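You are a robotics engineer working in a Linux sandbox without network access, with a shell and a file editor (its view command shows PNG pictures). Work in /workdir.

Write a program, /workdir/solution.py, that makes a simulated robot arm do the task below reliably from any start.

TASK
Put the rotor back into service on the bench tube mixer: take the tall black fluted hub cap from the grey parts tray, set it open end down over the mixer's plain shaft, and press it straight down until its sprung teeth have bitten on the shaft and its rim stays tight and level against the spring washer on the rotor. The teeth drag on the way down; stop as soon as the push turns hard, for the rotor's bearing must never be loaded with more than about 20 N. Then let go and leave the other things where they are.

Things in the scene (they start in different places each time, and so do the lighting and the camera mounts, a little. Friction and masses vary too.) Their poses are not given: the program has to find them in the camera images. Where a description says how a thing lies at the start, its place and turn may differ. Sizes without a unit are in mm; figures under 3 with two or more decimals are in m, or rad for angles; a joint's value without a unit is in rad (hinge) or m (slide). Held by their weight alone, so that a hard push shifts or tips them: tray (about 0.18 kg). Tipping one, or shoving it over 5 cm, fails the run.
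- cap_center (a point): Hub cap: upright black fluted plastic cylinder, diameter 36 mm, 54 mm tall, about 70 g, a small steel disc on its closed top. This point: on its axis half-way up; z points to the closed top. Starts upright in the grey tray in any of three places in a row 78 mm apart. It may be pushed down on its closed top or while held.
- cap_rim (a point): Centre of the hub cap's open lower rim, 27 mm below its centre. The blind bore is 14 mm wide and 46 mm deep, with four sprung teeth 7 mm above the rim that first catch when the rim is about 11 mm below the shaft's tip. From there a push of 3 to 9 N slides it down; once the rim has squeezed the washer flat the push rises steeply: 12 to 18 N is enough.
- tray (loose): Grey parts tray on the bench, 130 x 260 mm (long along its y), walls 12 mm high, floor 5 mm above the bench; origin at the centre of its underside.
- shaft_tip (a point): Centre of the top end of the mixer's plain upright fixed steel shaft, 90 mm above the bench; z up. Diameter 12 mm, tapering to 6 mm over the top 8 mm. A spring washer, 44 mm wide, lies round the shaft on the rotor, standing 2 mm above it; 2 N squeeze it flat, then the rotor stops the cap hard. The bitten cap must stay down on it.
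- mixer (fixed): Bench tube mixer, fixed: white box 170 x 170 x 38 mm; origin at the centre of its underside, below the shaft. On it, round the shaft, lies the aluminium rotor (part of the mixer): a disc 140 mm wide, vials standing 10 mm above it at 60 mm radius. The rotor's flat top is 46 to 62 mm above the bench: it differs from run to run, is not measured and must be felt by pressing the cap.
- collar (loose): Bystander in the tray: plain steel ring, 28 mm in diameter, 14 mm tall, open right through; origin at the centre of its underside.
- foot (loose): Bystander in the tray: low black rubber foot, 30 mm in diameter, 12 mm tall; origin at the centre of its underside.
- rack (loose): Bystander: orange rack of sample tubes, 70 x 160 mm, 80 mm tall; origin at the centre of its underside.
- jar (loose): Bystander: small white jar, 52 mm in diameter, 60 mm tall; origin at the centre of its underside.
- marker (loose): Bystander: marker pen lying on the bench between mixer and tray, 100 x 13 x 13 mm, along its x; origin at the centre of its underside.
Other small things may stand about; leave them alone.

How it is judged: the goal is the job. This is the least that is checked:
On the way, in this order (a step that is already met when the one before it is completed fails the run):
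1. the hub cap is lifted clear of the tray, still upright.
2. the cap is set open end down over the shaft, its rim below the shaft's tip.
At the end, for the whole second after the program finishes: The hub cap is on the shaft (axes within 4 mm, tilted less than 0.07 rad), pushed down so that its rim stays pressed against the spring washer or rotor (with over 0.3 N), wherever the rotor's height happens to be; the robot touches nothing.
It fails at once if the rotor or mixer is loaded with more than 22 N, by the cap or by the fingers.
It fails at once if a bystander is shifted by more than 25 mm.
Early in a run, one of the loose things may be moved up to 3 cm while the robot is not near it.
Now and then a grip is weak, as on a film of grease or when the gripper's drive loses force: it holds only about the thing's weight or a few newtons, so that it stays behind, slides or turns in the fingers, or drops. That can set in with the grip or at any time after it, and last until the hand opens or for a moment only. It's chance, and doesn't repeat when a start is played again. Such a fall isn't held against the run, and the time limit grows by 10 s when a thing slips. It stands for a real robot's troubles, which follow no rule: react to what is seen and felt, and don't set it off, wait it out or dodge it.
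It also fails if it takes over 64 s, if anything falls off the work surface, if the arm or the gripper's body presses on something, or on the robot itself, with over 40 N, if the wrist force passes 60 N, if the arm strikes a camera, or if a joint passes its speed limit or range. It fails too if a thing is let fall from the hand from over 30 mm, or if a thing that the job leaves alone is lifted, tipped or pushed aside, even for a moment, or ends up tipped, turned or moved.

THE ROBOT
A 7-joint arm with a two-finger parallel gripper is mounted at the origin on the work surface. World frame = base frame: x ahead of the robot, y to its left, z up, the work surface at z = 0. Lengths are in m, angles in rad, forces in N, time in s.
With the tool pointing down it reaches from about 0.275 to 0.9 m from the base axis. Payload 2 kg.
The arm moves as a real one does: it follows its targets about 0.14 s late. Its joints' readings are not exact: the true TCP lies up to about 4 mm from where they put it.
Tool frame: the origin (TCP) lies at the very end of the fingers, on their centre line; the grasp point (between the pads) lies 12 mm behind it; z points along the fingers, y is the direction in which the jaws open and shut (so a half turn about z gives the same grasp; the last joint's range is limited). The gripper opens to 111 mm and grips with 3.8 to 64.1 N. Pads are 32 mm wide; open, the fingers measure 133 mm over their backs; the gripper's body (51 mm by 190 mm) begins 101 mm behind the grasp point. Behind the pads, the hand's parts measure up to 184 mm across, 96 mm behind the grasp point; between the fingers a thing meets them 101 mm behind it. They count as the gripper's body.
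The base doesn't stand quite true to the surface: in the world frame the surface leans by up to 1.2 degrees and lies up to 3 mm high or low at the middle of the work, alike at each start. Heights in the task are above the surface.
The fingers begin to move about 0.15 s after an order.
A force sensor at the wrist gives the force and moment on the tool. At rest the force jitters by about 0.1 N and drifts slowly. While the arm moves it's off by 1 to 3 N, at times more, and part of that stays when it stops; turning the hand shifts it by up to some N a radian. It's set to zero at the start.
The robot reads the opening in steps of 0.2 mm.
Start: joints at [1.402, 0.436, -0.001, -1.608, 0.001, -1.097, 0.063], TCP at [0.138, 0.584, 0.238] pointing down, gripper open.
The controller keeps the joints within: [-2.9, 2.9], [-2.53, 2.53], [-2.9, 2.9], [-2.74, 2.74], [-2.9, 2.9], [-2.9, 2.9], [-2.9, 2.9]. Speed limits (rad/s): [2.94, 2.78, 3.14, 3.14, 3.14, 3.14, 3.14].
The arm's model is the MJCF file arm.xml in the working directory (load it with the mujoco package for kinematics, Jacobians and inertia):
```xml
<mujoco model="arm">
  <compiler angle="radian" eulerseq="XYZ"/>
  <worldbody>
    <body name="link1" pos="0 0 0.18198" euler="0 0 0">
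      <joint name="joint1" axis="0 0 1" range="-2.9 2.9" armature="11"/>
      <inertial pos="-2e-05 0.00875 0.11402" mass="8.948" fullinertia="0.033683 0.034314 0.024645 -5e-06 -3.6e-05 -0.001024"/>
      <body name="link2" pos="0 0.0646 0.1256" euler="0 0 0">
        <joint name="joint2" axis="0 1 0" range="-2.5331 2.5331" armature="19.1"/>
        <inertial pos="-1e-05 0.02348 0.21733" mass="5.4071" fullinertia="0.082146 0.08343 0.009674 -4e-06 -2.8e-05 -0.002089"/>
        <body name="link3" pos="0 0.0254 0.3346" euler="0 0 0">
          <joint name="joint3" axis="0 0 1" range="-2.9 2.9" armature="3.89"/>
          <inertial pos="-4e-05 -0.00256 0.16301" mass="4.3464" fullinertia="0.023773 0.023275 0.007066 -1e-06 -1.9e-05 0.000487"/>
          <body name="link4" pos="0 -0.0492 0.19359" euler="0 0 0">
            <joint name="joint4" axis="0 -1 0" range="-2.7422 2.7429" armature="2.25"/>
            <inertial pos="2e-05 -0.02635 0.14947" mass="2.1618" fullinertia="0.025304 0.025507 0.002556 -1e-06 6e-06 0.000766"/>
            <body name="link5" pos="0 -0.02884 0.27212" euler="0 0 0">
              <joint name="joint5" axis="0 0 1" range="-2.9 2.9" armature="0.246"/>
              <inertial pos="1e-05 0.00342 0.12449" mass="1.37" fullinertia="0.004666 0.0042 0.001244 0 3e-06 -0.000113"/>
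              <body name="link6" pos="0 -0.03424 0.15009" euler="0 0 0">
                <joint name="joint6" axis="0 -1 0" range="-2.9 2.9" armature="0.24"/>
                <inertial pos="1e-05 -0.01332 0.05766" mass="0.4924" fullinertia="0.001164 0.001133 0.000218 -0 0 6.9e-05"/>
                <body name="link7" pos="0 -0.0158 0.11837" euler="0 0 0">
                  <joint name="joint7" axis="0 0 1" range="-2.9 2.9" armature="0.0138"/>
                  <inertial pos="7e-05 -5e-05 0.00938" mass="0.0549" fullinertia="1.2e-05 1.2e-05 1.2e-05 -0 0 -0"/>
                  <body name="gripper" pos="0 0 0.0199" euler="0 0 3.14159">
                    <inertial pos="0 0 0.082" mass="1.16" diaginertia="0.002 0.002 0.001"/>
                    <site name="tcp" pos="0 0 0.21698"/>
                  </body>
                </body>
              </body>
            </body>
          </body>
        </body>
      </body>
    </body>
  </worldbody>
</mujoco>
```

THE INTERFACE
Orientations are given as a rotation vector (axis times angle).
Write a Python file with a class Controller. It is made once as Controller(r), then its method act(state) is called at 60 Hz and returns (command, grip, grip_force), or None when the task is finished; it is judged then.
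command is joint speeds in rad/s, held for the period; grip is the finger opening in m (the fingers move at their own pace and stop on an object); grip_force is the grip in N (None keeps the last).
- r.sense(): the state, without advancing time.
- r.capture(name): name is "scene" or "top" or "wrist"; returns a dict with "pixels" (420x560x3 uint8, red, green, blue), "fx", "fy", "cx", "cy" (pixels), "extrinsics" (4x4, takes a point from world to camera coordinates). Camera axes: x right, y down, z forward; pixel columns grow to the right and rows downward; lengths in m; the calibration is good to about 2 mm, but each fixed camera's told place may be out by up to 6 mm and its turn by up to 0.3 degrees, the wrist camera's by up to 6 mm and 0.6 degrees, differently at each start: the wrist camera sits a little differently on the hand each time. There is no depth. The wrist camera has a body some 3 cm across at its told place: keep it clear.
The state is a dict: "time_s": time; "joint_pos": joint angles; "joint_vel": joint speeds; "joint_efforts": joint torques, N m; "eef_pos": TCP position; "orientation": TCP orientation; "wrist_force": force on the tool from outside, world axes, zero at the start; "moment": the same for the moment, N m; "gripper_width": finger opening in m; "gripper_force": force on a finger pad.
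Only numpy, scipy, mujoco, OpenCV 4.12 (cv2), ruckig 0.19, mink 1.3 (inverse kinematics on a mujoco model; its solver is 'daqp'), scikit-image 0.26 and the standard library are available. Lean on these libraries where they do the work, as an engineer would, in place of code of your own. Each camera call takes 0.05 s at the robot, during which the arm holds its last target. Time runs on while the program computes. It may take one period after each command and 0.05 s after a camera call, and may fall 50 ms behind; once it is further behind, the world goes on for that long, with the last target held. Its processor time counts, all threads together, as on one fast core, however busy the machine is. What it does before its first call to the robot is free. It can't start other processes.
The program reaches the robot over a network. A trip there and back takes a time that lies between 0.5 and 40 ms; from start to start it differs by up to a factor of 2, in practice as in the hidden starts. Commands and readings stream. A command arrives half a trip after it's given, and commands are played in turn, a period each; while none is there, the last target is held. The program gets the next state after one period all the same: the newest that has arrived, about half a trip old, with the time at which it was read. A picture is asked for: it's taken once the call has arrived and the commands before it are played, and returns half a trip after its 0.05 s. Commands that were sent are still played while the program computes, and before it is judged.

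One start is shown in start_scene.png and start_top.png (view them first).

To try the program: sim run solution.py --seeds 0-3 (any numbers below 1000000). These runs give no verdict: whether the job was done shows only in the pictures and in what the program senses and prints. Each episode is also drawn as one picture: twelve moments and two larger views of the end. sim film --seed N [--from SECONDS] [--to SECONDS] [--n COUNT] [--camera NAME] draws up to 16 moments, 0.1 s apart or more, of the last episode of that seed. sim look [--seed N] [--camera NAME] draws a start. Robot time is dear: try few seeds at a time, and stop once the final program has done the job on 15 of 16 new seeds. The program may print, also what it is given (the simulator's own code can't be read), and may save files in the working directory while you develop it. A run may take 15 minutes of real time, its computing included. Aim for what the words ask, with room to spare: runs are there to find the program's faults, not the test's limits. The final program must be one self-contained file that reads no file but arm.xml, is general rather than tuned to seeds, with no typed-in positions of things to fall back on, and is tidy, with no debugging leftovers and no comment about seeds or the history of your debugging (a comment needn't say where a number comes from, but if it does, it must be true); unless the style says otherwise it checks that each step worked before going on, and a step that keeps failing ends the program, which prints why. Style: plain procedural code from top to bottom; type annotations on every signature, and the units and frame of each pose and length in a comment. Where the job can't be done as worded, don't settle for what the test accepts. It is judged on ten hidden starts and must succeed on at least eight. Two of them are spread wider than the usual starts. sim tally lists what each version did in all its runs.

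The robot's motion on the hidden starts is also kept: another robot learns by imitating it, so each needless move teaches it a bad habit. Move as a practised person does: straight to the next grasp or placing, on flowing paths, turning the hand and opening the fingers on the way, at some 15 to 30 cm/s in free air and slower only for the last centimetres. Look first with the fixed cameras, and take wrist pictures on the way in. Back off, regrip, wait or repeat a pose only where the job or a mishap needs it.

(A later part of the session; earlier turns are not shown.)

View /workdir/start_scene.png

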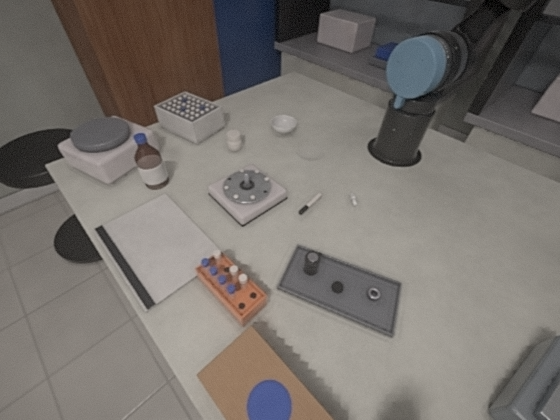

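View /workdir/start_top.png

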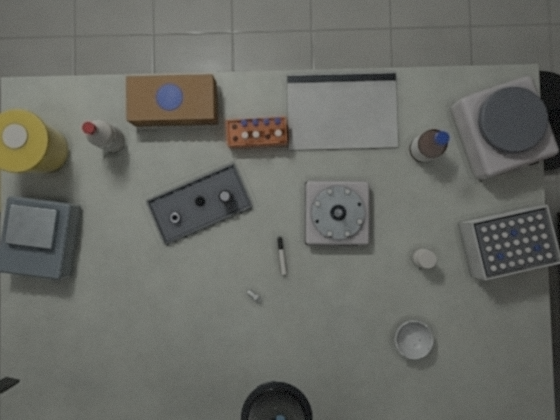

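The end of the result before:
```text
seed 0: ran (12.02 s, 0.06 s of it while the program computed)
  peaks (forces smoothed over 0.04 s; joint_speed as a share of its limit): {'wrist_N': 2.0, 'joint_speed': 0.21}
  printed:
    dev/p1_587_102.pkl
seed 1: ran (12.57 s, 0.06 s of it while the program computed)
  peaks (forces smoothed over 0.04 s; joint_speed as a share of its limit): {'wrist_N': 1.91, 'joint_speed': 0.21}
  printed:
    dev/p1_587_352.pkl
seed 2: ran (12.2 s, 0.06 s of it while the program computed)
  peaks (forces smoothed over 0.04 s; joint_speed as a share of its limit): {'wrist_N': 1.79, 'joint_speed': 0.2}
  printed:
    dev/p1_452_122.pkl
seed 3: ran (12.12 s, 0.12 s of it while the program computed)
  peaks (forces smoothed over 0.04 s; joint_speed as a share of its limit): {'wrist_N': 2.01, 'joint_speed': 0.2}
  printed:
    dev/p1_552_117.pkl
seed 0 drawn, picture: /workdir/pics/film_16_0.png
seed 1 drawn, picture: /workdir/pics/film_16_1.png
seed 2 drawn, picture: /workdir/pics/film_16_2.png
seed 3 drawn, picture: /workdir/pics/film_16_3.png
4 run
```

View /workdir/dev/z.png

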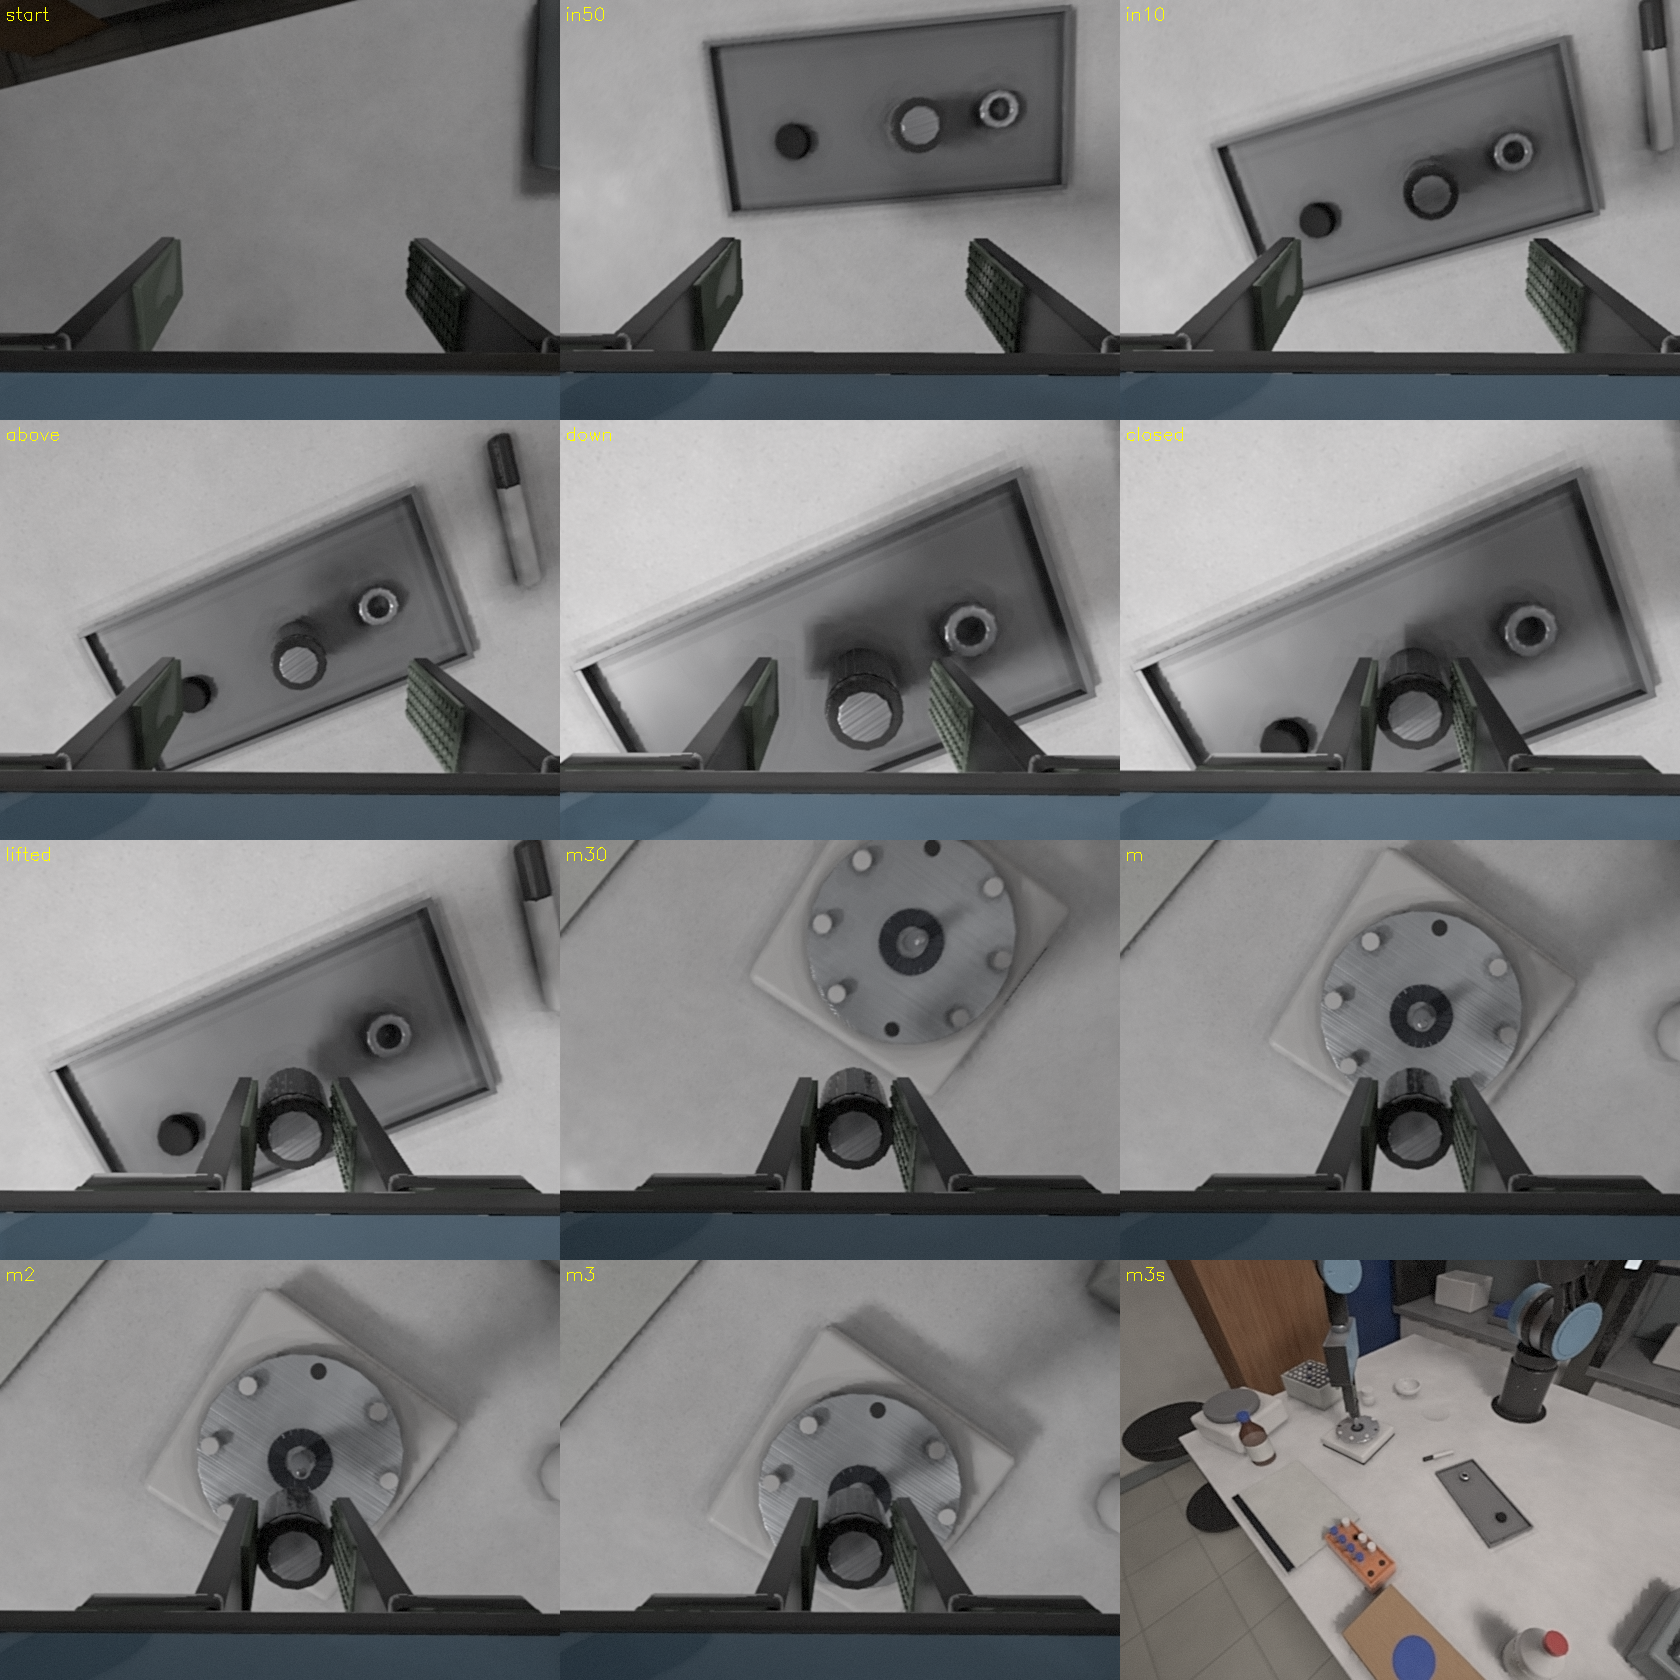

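```bash
cd /workdir; python - <<'E'
import pickle,glob,cv2,numpy as np
from scipy.spatial.transform import Rotation as R
np.set_printoptions(precision=4,suppress=True,linewidth=160)
rows=[]
for f in sorted(glob.glob('dev/p1_*')):
    log,pics=pickle.load(open(f,'rb'));P={p['tag']:p for p in pics}
    rows.append(np.hstack([cv2.resize(cv2.getRectSubPix(P[t]['pixels'],(140,140),c),None,fx=3,fy=3,interpolation=cv2.INTER_CUBIC) for t,c in(('above',(293,240)),('closed',(293,280)),('m',(293,280)),('m',(295,170)))]))
    for t in('in50','in10','above'):
        p=P[t];C=np.linalg.inv(p['extrinsics'])
        print(t,[ (s['time_s'],R.from_rotvec(s['orientation']).inv().apply(C[:3,3]-s['eef_pos'])) for s in(p['s'],p['s2'])])
cv2.imwrite('dev/z.png',(255*(np.vstack(rows)[...,::-1]/255)**.7).astype(np.uint8))
for l in log[::10]:print(round(l['time_s'],2),l['tag'],l['ref'][:3],(l['eef_pos']-l['ref'][:3])*1e3,l['wrist_force'].round(2),l['moment'].round(2),round(l['gripper_width'],4),round(l['gripper_force'],1))
D=[pickle.load(open(f,'rb')) for f in sorted(glob.glob('dev/s0_*'))]
im=[cv2.resize(d['wrist']['pixels'][210:390,:,::-1],None,fx=1.5,fy=1.5) for d in D]
cv2.imwrite('dev/z2.png',np.vstack([np.hstack(im[i:i+2]) for i in range(0,12,2)]))
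E
python -c "import matplotlib"
```

View /workdir/dev/z.png

View /workdir/dev/z2.png

```text
in50 [(2.4, array([ 0.0666, -0.0062, -0.1971])), (2.45, array([ 0.0546, -0.0154, -0.2002]))]
in10 [(2.65, array([ 0.0666, -0.0062, -0.1971])), (2.7, array([ 0.0578, -0.0108, -0.199 ]))]
above [(3.3333, array([ 0.0666, -0.0062, -0.1971])), (3.3833, array([ 0.0665, -0.0063, -0.1972]))]
in50 [(2.425, array([ 0.0666, -0.0062, -0.1971])), (2.475, array([ 0.0523, -0.0139, -0.2001]))]
in10 [(2.675, array([ 0.0666, -0.0062, -0.1971])), (2.725, array([ 0.057 , -0.0094, -0.1988]))]
above [(3.3417, array([ 0.0666, -0.0062, -0.197 ])), (3.4, array([ 0.0665, -0.0062, -0.1972]))]
in50 [(2.4333, array([ 0.0666, -0.0062, -0.1971])), (2.4833, array([ 0.0514, -0.0135, -0.2   ]))]
in10 [(2.6667, array([ 0.0666, -0.0062, -0.1971])), (2.7167, array([ 0.0569, -0.0091, -0.1986]))]
above [(3.3333, array([ 0.0666, -0.0062, -0.1971])), (3.3833, array([ 0.0666, -0.0062, -0.1972]))]
in50 [(2.375, array([ 0.0686, -0.0057, -0.1966])), (2.4333, array([ 0.0545, -0.0091, -0.2001]))]
in10 [(2.65, array([ 0.0666, -0.0062, -0.1971])), (2.7, array([ 0.0583, -0.0065, -0.199 ]))]
above [(3.3333, array([ 0.0666, -0.0062, -0.1971])), (3.3833, array([ 0.0666, -0.0062, -0.1972]))]
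0.23  [0.1382 0.5834 0.2382] [-0.0041  0.0073  0.0022] [-0.05 -0.08 -0.15] [ 0.   -0.01 -0.01] 0.1112 0.0
0.39  [0.1425 0.5812 0.2369] [-4.1553  2.1818  1.2518] [-0.39  0.08  0.05] [ 0.    0.04 -0.  ] 0.1112 0.0
0.56  [0.1628 0.5708 0.2311] [-17.2434   9.3248   5.0623] [-0.33  1.05  0.88] [0.04 0.07 0.01] 0.111 0.0
0.72  [0.1964 0.5535 0.2216] [-27.3405  14.5118   7.943 ] [-0.73  0.21 -1.43] [ 0.02  0.05 -0.  ] 0.111 0.0
0.89  [0.2317 0.5354 0.2115] [-28.3117  15.1375   8.7365] [-0.24 -0.24 -0.03] [-0.01 -0.    0.01] 0.111 0.0
1.06  [0.2669 0.5173 0.2014] [-27.8725  15.2177  10.0762] [-1.19 -0.49  0.63] [ 0.01  0.01 -0.01] 0.111 0.0
1.23  [0.3022 0.4991 0.1914] [-27.801  15.184  10.117] [-1.05  0.07  0.05] [0.01 0.01 0.01] 0.111 0.0
1.39  [0.3375 0.481  0.1813] [-27.749   15.1442  10.0587] [ 0.24  0.36 -0.21] [0.   0.   0.01] 0.111 0.0
1.56  [0.3727 0.4629 0.1713] [-28.1694  14.3835   9.583 ] [-1.05  0.07  0.04] [-0.02  0.02 -0.  ] 0.111 0.0
1.73  [0.408  0.4448 0.1612] [-28.3124  14.1682   9.4559] [-1.5  -0.08 -0.12] [ 0.01  0.01 -0.01] 0.111 0.0
1.89  [0.4432 0.4266 0.1511] [-28.323   14.1787   9.502 ] [-1.1   0.07  0.87] [-0.    0.01  0.  ] 0.111 0.0
2.06  [0.4785 0.4085 0.1411] [-28.3397  14.1472   9.5216] [-1.71  0.4   0.02] [-0.01  0.01  0.01] 0.111 0.0
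2.23  [0.5138 0.3904 0.131 ] [-28.3531  14.1376   9.5464] [ 0.61  1.08 -0.24] [-0.01  0.01  0.  ] 0.111 0.0
2.45  [0.5489 0.3723 0.121 ] [-15.8229   8.1865   6.028 ] [ 0.25 -0.87  0.15] [-0.04 -0.11 -0.03] 0.111 0.0
2.62  [0.5764 0.3582 0.1132] [-19.8118   9.5228   6.7038] [-0.7   0.85  1.21] [ 0.01  0.04 -0.01] 0.111 0.0
2.83  [0.587  0.3528 0.1101] [-5.758   1.7095  1.9815] [-0.63  0.24 -0.11] [-0.03 -0.02 -0.02] 0.111 0.0
3.0  [0.5875 0.3525 0.11  ] [-0.3946  0.0701  0.8055] [-1.12  0.41  0.06] [-0.01 -0.01 -0.01] 0.111 0.0
3.17  [0.5875 0.3525 0.11  ] [0.1271 0.3481 1.0004] [-1.15  0.62  0.08] [-0.    0.01 -0.  ] 0.111 0.0
3.33  [0.5875 0.3525 0.11  ] [0.1992 0.644  0.8421] [-1.09  0.67 -0.07] [-0.    0.   -0.01] 0.111 0.0
3.55  [0.5875 0.3525 0.1055] [0.0724 0.6068 4.6726] [-0.83  0.96  0.14] [ 0.01  0.01 -0.01] 0.1098 0.0
3.72  [0.5875 0.3525 0.0896] [ 1.5408  1.1319 14.0191] [-0.8   0.68  0.57] [ 0.01 -0.01  0.02] 0.0784 0.0
3.88  [0.5875 0.3525 0.0729] [ 0.4151  0.1267 13.1491] [-1.06  0.4  -0.12] [-0.01 -0.   -0.02] 0.0751 0.0
4.05  [0.5875 0.3525 0.0562] [ 0.2884 -0.0284 12.7598] [-0.96  1.04  0.08] [ 0.01  0.02 -0.01] 0.0751 0.0
4.22  [0.5875 0.3525 0.04  ] [ 0.5368  0.1465 12.9857] [-0.98  0.24  0.07] [ 0.    0.   -0.01] 0.0751 0.0
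4.38  [0.5875 0.3525 0.034 ] [ 0.1196 -0.0801  4.0683] [-0.9   0.84 -0.27] [ 0.01  0.01 -0.01] 0.0751 0.0
4.55  [0.5875 0.3525 0.034 ] [ 0.0772  0.0528 -0.1311] [-0.66  0.66  0.31] [ 0.02 -0.01 -0.02] 0.0751 0.0
4.72  [0.5875 0.3525 0.034 ] [ 0.3282  0.2091 -0.1587] [-1.05  0.63 -0.06] [-0.01  0.01 -0.01] 0.0751 0.0
4.93 close [0.5875 0.3525 0.034 ] [0.4403 0.2993 0.0749] [-1.13  0.55  0.11] [ 0.01  0.01 -0.01] 0.0739 0.0
5.1 close [0.5875 0.3525 0.034 ] [0.5464 0.3637 0.2805] [-0.15  1.06  0.21] [-0.02 -0.05 -0.01] 0.0355 40.6
5.27 close [0.5875 0.3525 0.034 ] [0.559  0.3765 0.2776] [-1.02  0.86  0.13] [-0.01  0.02 -0.  ] 0.0353 40.0
5.43 close [0.5875 0.3525 0.034 ] [0.5659 0.3815 0.2839] [-0.81  0.66  0.13] [ 0.01  0.02 -0.01] 0.0353 40.0
5.6 close [0.5875 0.3525 0.034 ] [0.557  0.3767 0.2819] [-1.03  0.73  0.1 ] [ 0.01  0.01 -0.01] 0.0353 40.0
5.77 close [0.5875 0.3525 0.034 ] [0.5597 0.3769 0.2787] [-1.17  0.78  0.08] [-0.    0.02 -0.01] 0.0353 40.0
5.93 close [0.5875 0.3525 0.034 ] [0.5625 0.3843 0.2859] [-0.9   0.6   0.04] [ 0.01  0.02 -0.01] 0.0353 40.0
6.15 lift [0.5875 0.3525 0.0364] [ 0.5581  0.3789 -2.0725] [-1.   0.7 -0.5] [ 0.01  0.02 -0.02] 0.0353 40.0
6.32 lift [0.5875 0.3525 0.0564] [ -0.9132  -0.6146 -17.7286] [-1.48  0.47 -2.17] [ 0.    0.05 -0.01] 0.0353 40.0
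6.48 lift [0.5875 0.3525 0.0949] [ -0.6427  -0.4331 -31.412 ] [-0.96  0.34 -2.07] [ 0.02  0.   -0.  ] 0.0353 40.0
6.7 carry [0.5863 0.3509 0.1299] [  2.7981   2.6786 -19.6693] [-1.61 -0.44  0.03] [ 0.03 -0.02 -0.01] 0.0353 40.0
6.87 carry [0.5831 0.3331 0.1443] [  3.1259  15.9946 -10.4739] [-0.51  1.95 -0.21] [ 0.09  0.02 -0.01] 0.0353 40.0
7.03 carry [0.5799 0.2957 0.145 ] [ 2.8584 31.1267 -0.3975] [-0.97  1.58 -0.27] [ 0.1   0.02 -0.02] 0.0353 40.0
7.2 carry [0.5767 0.2541 0.145 ] [ 2.3711 32.9023 -0.0886] [-1.76  1.02 -1.2 ] [ 0.02  0.02 -0.02] 0.0353 40.0
7.37 carry [0.5735 0.2124 0.145 ] [ 2.6976 32.3088  0.2568] [-1.7   0.31 -0.07] [ 0.01  0.01 -0.  ] 0.0353 40.0
7.53 carry [0.5702 0.1707 0.145 ] [ 2.6505 32.3213  0.3511] [-1.17  0.36 -1.1 ] [ 0.02  0.   -0.  ] 0.0353 40.0
7.7 carry [0.567  0.1291 0.145 ] [ 2.5577 32.3544  0.3596] [-1.21 -0.02 -0.42] [ 0.02  0.03 -0.01] 0.0353 40.0
7.87 carry [0.5638 0.0874 0.145 ] [ 2.4701 32.4088  0.3852] [-1.56  0.79 -0.95] [ 0.02  0.03 -0.01] 0.0353 40.0
8.03 carry [0.5606 0.0457 0.145 ] [ 2.3851 32.4612  0.4039] [-1.69  1.37 -0.71] [ 0.01  0.01 -0.02] 0.0353 40.0
8.2 carry [0.5573 0.0041 0.145 ] [ 2.298  32.4976  0.4186] [-0.96  1.7  -1.34] [ 0.02  0.02 -0.02] 0.0353 40.0
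8.37 carry [ 0.5541 -0.0376  0.145 ] [ 2.2081 32.5406  0.4339] [-1.47  0.77 -0.1 ] [ 0.02  0.01 -0.02] 0.0353 40.0
8.53 carry [ 0.5509 -0.0792  0.145 ] [ 2.1258 32.4892  0.451 ] [-1.53  0.7  -0.73] [ 0.01  0.01 -0.02] 0.0353 40.0
8.76 carry [ 0.5477 -0.1121  0.145 ] [ 0.8193 15.5431  1.0353] [-0.74 -0.43 -0.74] [-0.09  0.05 -0.01] 0.0353 40.0
8.93 carry [ 0.5445 -0.1239  0.145 ] [2.3979 8.207  0.6628] [-1.4   0.2  -1.08] [-0.05  0.01 -0.02] 0.0353 40.0
9.09 carry [ 0.5442 -0.1242  0.145 ] [0.9069 0.193  0.3612] [-1.01  0.02 -0.82] [-0.04  0.01 -0.  ] 0.0353 40.0
9.26 carry [ 0.5442 -0.1242  0.145 ] [0.6427 0.0913 0.2371] [-0.97  0.64 -0.51] [ 0.02  0.01 -0.02] 0.0353 40.0
9.47 carry [ 0.5442 -0.1242  0.145 ] [0.4513 0.4581 0.0516] [-0.98  0.56 -0.53] [ 0.02  0.02 -0.02] 0.0353 40.0
9.64 carry [ 0.549  -0.129   0.1404] [-4.2212  4.952   4.4623] [-1.46  0.84 -0.53] [ 0.06  0.08 -0.02] 0.0353 40.0
9.81 carry [ 0.5548 -0.1348  0.135 ] [-3.212   4.3718  5.177 ] [-0.36  0.13  0.1 ] [-0.02 -0.02 -0.01] 0.0353 40.0
9.97 carry [ 0.5548 -0.1348  0.135 ] [-0.7433 -0.3203 -1.2836] [-1.04  0.37 -1.44] [-0.    0.02 -0.02] 0.0353 40.0
10.14 carry [ 0.5548 -0.1348  0.135 ] [-0.202  -0.5003 -0.8001] [-0.8   0.34 -0.57] [ 0.01  0.01 -0.01] 0.0353 40.0
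10.36 carry [ 0.5549 -0.1349  0.135 ] [ 0.1923 -0.3953  0.2029] [-0.96  0.55 -0.66] [ 0.02  0.02 -0.01] 0.0353 40.0
10.53 carry [ 0.5628 -0.1428  0.135 ] [-5.5383  6.976   1.2277] [-1.68  0.82 -0.83] [ 0.05  0.07 -0.  ] 0.0353 40.0
10.69 carry [ 0.5721 -0.1521  0.135 ] [-4.7429  7.4326  2.0217] [-0.87  0.08 -0.46] [ 0.02 -0.02 -0.01] 0.0353 40.0
10.86 carry [ 0.5725 -0.1525  0.135 ] [-0.1006 -0.194  -0.9991] [-0.71  0.49 -0.82] [-0.03  0.   -0.01] 0.0353 40.0
11.03 carry [ 0.5725 -0.1525  0.135 ] [-0.2863 -0.5102 -0.9254] [-0.85  0.67 -0.72] [ 0.    0.01 -0.01] 0.0353 40.0
Traceback (most recent call last):
  File "<string>", line 1, in <module>
    import matplotlib
ModuleNotFoundError: No module named 'matplotlib'
```

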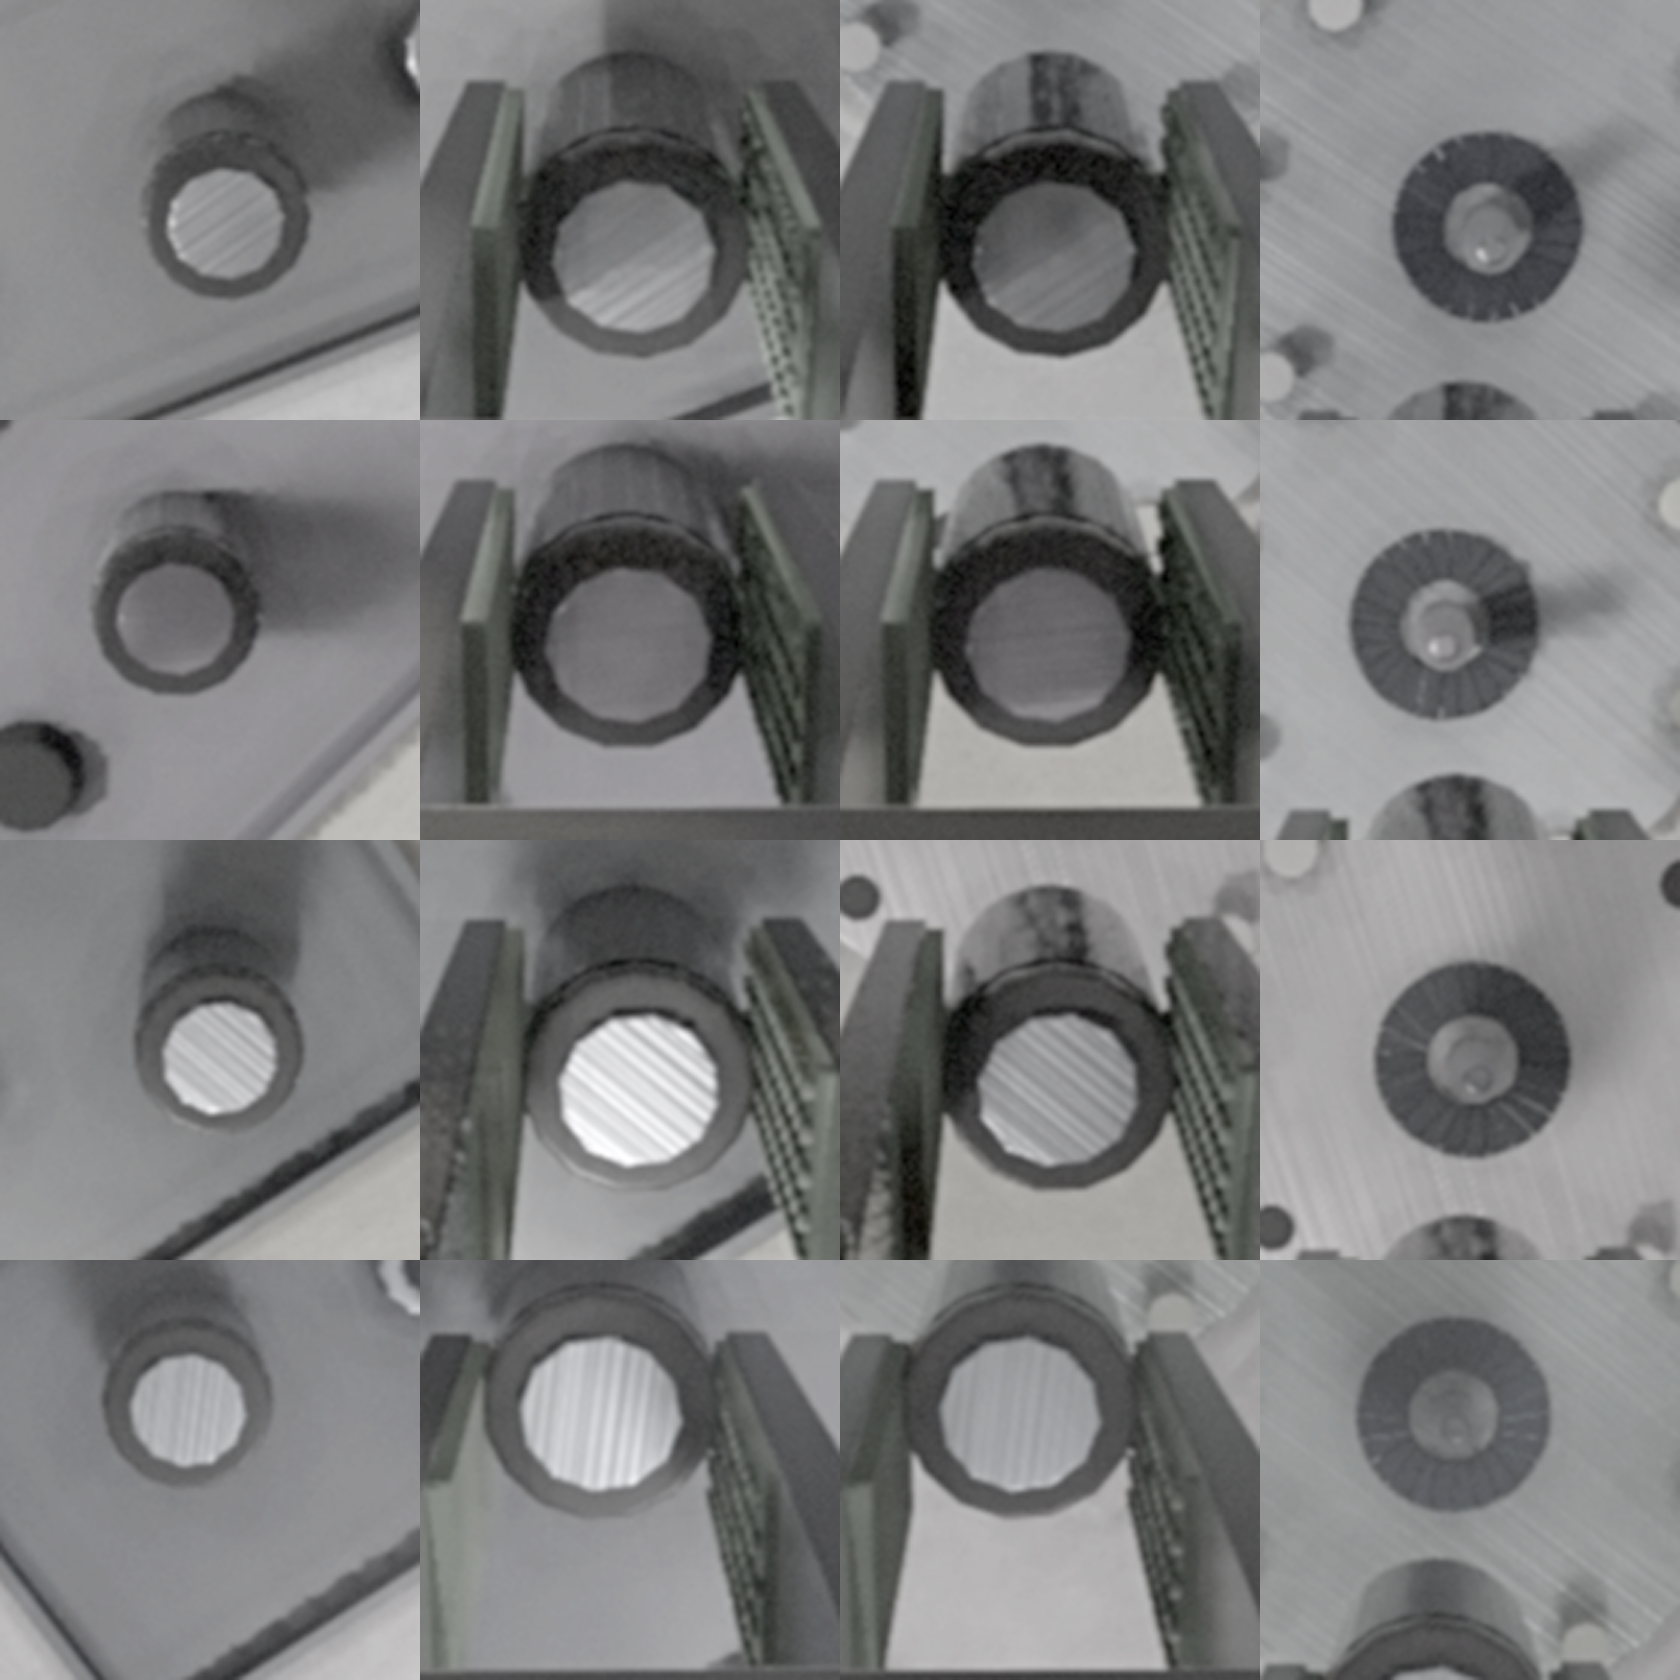

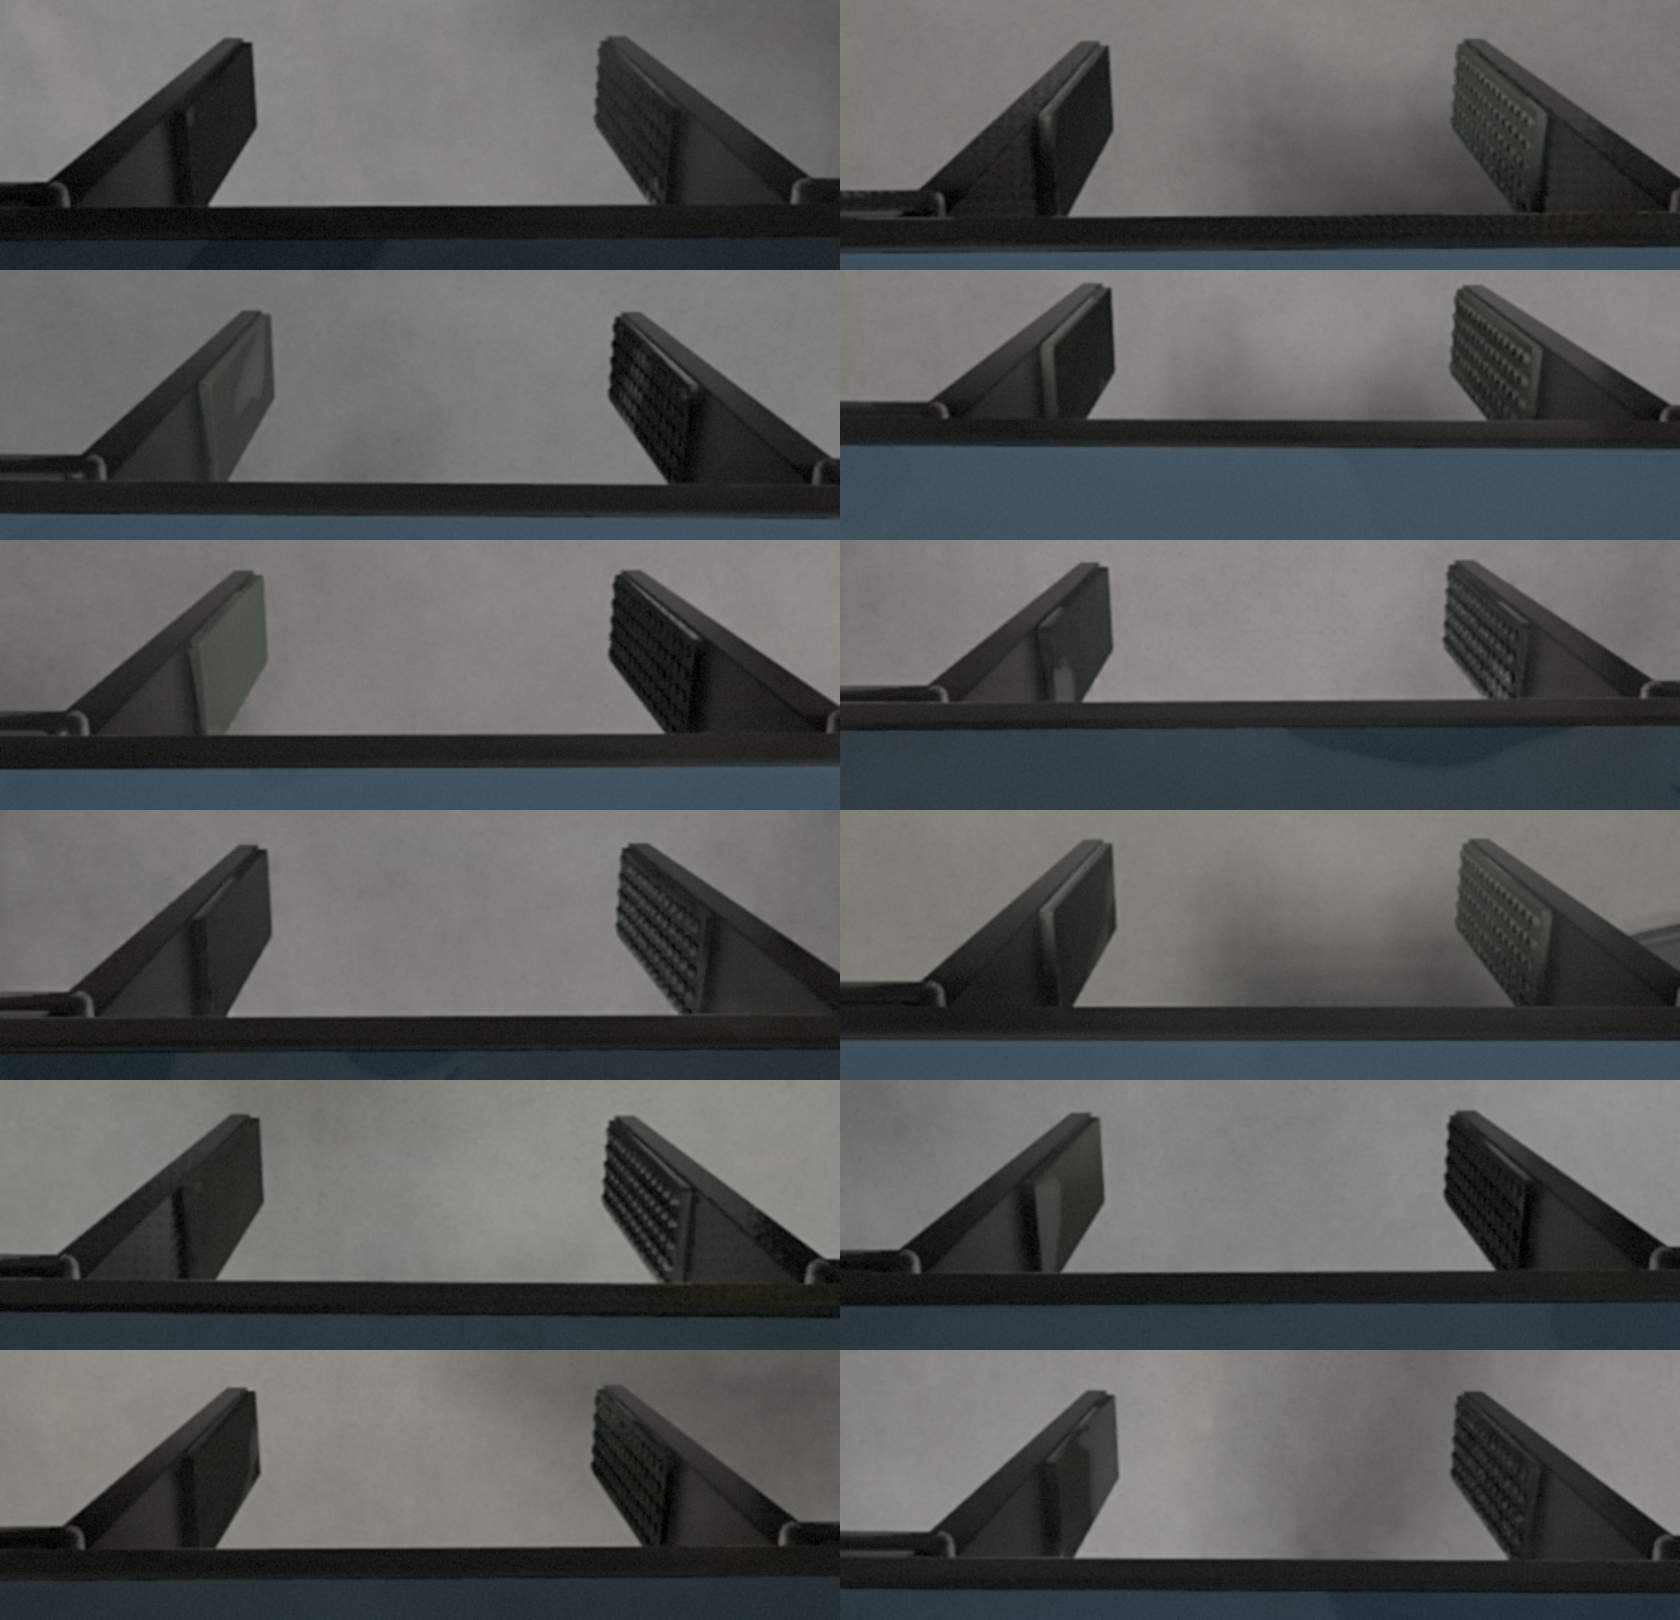

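```bash
cd /workdir; cat > dev/cal.py <<'E'
import sys,glob;sys.path.insert(0,'dev')
from base import *
from scipy.optimize import least_squares
from scipy.ndimage import map_coordinates,gaussian_filter1d
np.set_printoptions(precision=2,suppress=True,linewidth=170)
def T(p,rv):
    M=np.eye(4);M[:3,:3]=Rotation.from_rotvec(rv).as_matrix();M[:3,3]=p;return M
def edges(g,uv,n,reach):
    s=np.arange(-reach-2,reach+2.01,.5);P=uv[:,None]+s[None,:,None]*n[:,None]
    pr=gaussian_filter1d(map_coordinates(g,[P[...,1],P[...,0]],order=1,mode='nearest'),1.5,axis=1,order=1)
    k=pr[:,4:-4].argmax(1)+4;i=np.arange(len(k));a,b,c=pr[i,k-1],pr[i,k],pr[i,k+1]
    o=s[k]+.5*np.clip(.5*(a-c)/np.minimum(a-2*b+c,-1e-6),-1,1)
    return uv+o[:,None]*n,b*2
def segs(m):
    xb,zb,yt,yb,xf,xr,yr,zt,xf2,yr2,ztf=m;w=.0555
    return np.array([[[.012,-w,zt],[-.012,-w,zt]],[[xr,-w,-.004],[xr,-w,-.03]],[[xf2,-yb,-.06],[xf,-yt,-.003]],[[xf,-.065,ztf],[xf,-.061,ztf]],
     [[-.012,yr2,zt],[.012,yr2,zt]],[[xr,yr,-.03],[xr,yr,-.004]],[[xf,yt,-.003],[xf2,yb,-.06]],[[xf,.061,ztf],[xf,.065,ztf]],[[xb,-.025,zb],[xb,.018,zb]]])
def pts(v,m,c):
    s=segs(m);t=np.linspace(0,1,12)[None,:,None];p=(s[:,:1]*(1-t)+s[:,1:]*t)
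    uv=project(dict(v,extrinsics=T(c[:3],c[3:])@v['extrinsics']),p);d=uv[:,-1]-uv[:,0];d/=np.linalg.norm(d,axis=1)[:,None]
    return uv.reshape(-1,2),np.repeat(np.c_[d[:,1],-d[:,0]],12,0)
sig=np.array([.003]*3+[.005]*3)
if __name__=='__main__':
  V=[]
  for f in sorted(glob.glob('dev/s0_*')):
    d=pickle.load(open(f,'rb'));v=d['wrist'];v['extrinsics']=v['extrinsics']@T(d['state']['eef_pos'],d['state']['orientation']);v['g']=cv2.cvtColor(v['pixels'],cv2.COLOR_RGB2GRAY).astype(np.float32);V.append(v)
  m0=np.array([.016,-.113,.0665,.0665,.016,-.016,.0555,0,.016,.0555,0]);m=m0.copy();C=np.zeros((len(V),6))
  for reach in(22,12,6,3,3):
    E=[]
    for v,c in zip(V,C):
        uv,n=pts(v,m,c);E.append((edges(v['g'],uv,n,reach)[0],n))
    def res(x):
        C=x[11:].reshape(-1,6)
        return np.concatenate([((pts(v,x[:11],c)[0]-e)*n).sum(1)/.4 for v,c,(e,n) in zip(V,C,E)]+[(C/sig).ravel(),(x[:11]-m0)/np.array([.02,.02,.002,.01,.001,.0005,.002,.001,.004,.001,.001])])
    r=least_squares(res,np.r_[m,C.ravel()],loss='soft_l1',f_scale=2,x_scale=.001,max_nfev=25);m=r.x[:11];C=r.x[11:].reshape(-1,6)
    print(m*1e3,np.median(abs(r.fun))*.4)
  print(np.c_[C[:,:3]*1e3,np.degrees(C[:,3:])]);print(C.mean(0)*1e3,C.std(0)*1e3)
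  print(r.fun[:len(V)*108].reshape(len(V),9,12).mean(0)*.4)
  ims=[]
  for v,c in list(zip(V,C))[:3]:
    im=cv2.resize(v['pixels'],None,fx=3,fy=3)
    for p in pts(v,m,c)[0]:cv2.circle(im,tuple(int(x) for x in p*3+1.5),1,(0,255,255))
    ims.append(im[600:1150])
  cv2.imwrite('dev/z.png',np.vstack(ims));np.save('dev/m.npy',m)
E
python dev/cal.py
```

View /workdir/dev/z.png

```text
[  25.72 -125.11   65.68   67.19   13.3   -15.56   56.03   -3.33   13.46   55.77    0.17] 0.2752258887617156
[  46.58 -159.9    64.88   68.69   13.66  -16.06   56.1    -0.58   11.9    56.03    0.77] 0.14668807905363654
[  64.7  -191.78   64.76   66.52   14.11  -15.85   56.27   -0.8    13.83   56.2    -0.08] 0.16846299978596035
[  65.45 -193.31   64.76   66.78   14.14  -15.82   56.27   -0.95   13.66   56.21   -0.25] 0.18717621221445152
[  65.16 -192.76   64.71   66.98   14.18  -15.82   56.27   -0.84   13.52   56.25   -0.36] 0.18644471749174568
[[-4.63  0.7  -0.84 -0.47 -0.01 -0.23]
 [ 2.4   0.71 -0.8  -0.74 -0.42 -0.26]
 [ 0.52  1.57  1.61 -0.63  0.09  0.24]
 [ 2.72  0.62 -1.6   1.66 -0.43  0.25]
 [ 0.45 -0.17 -3.54 -0.06 -0.22 -0.02]
 [ 0.12  1.4   1.75  1.18 -0.18 -0.37]
 [ 1.8  -0.57 -4.66 -0.5  -0.16 -0.21]
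 [ 1.38  0.26 -2.27  0.16  0.19 -0.07]
 [-2.79  0.39 -1.69 -0.33  0.22  0.31]
 [-2.74  0.1  -2.62 -0.11  0.21 -0.29]
 [-4.15  1.84  2.82 -0.12 -0.14 -0.36]
 [ 1.29  1.87  2.69 -0.54  0.15  0.11]]
[-0.3   0.72 -0.76 -0.69 -1.03 -1.3 ] [ 2.47  0.76  2.36 12.33  3.93  4.16]
[[ 0.03 -0.05 -0.07 -0.03  0.04 -0.05 -0.05 -0.01  0.02 -0.04 -0.05  0.01]
 [-0.07 -0.04 -0.05 -0.03 -0.03 -0.03 -0.02  0.06  0.03  0.07  0.06  0.06]
 [-0.28 -0.29 -0.22 -0.2  -0.14 -0.13 -0.08 -0.04 -0.    0.    0.07  0.09]
 [ 0.66  0.28  0.04 -0.06 -0.1  -0.1  -0.09 -0.08 -0.07 -0.09 -0.1  -0.07]
 [ 0.19  0.24 -0.65  0.48 -0.19 -0.15  0.4  -0.73  0.44 -0.05 -0.63  0.42]
 [ 0.03  0.01  0.08  0.14  0.02  0.03 -0.05 -0.03 -0.04 -0.03 -0.06 -0.11]
 [ 0.02  0.02 -0.02  0.01 -0.01 -0.03 -0.08 -0.12 -0.1  -0.12 -0.15 -0.2 ]
 [-0.   -0.03 -0.03 -0.06 -0.06 -0.04 -0.04 -0.09 -0.07  0.02  0.19  0.53]
 [ 0.34 -0.05 -0.74 -0.88  0.05  0.63  0.05 -0.62  0.58  1.17  0.25 -0.44]]
```

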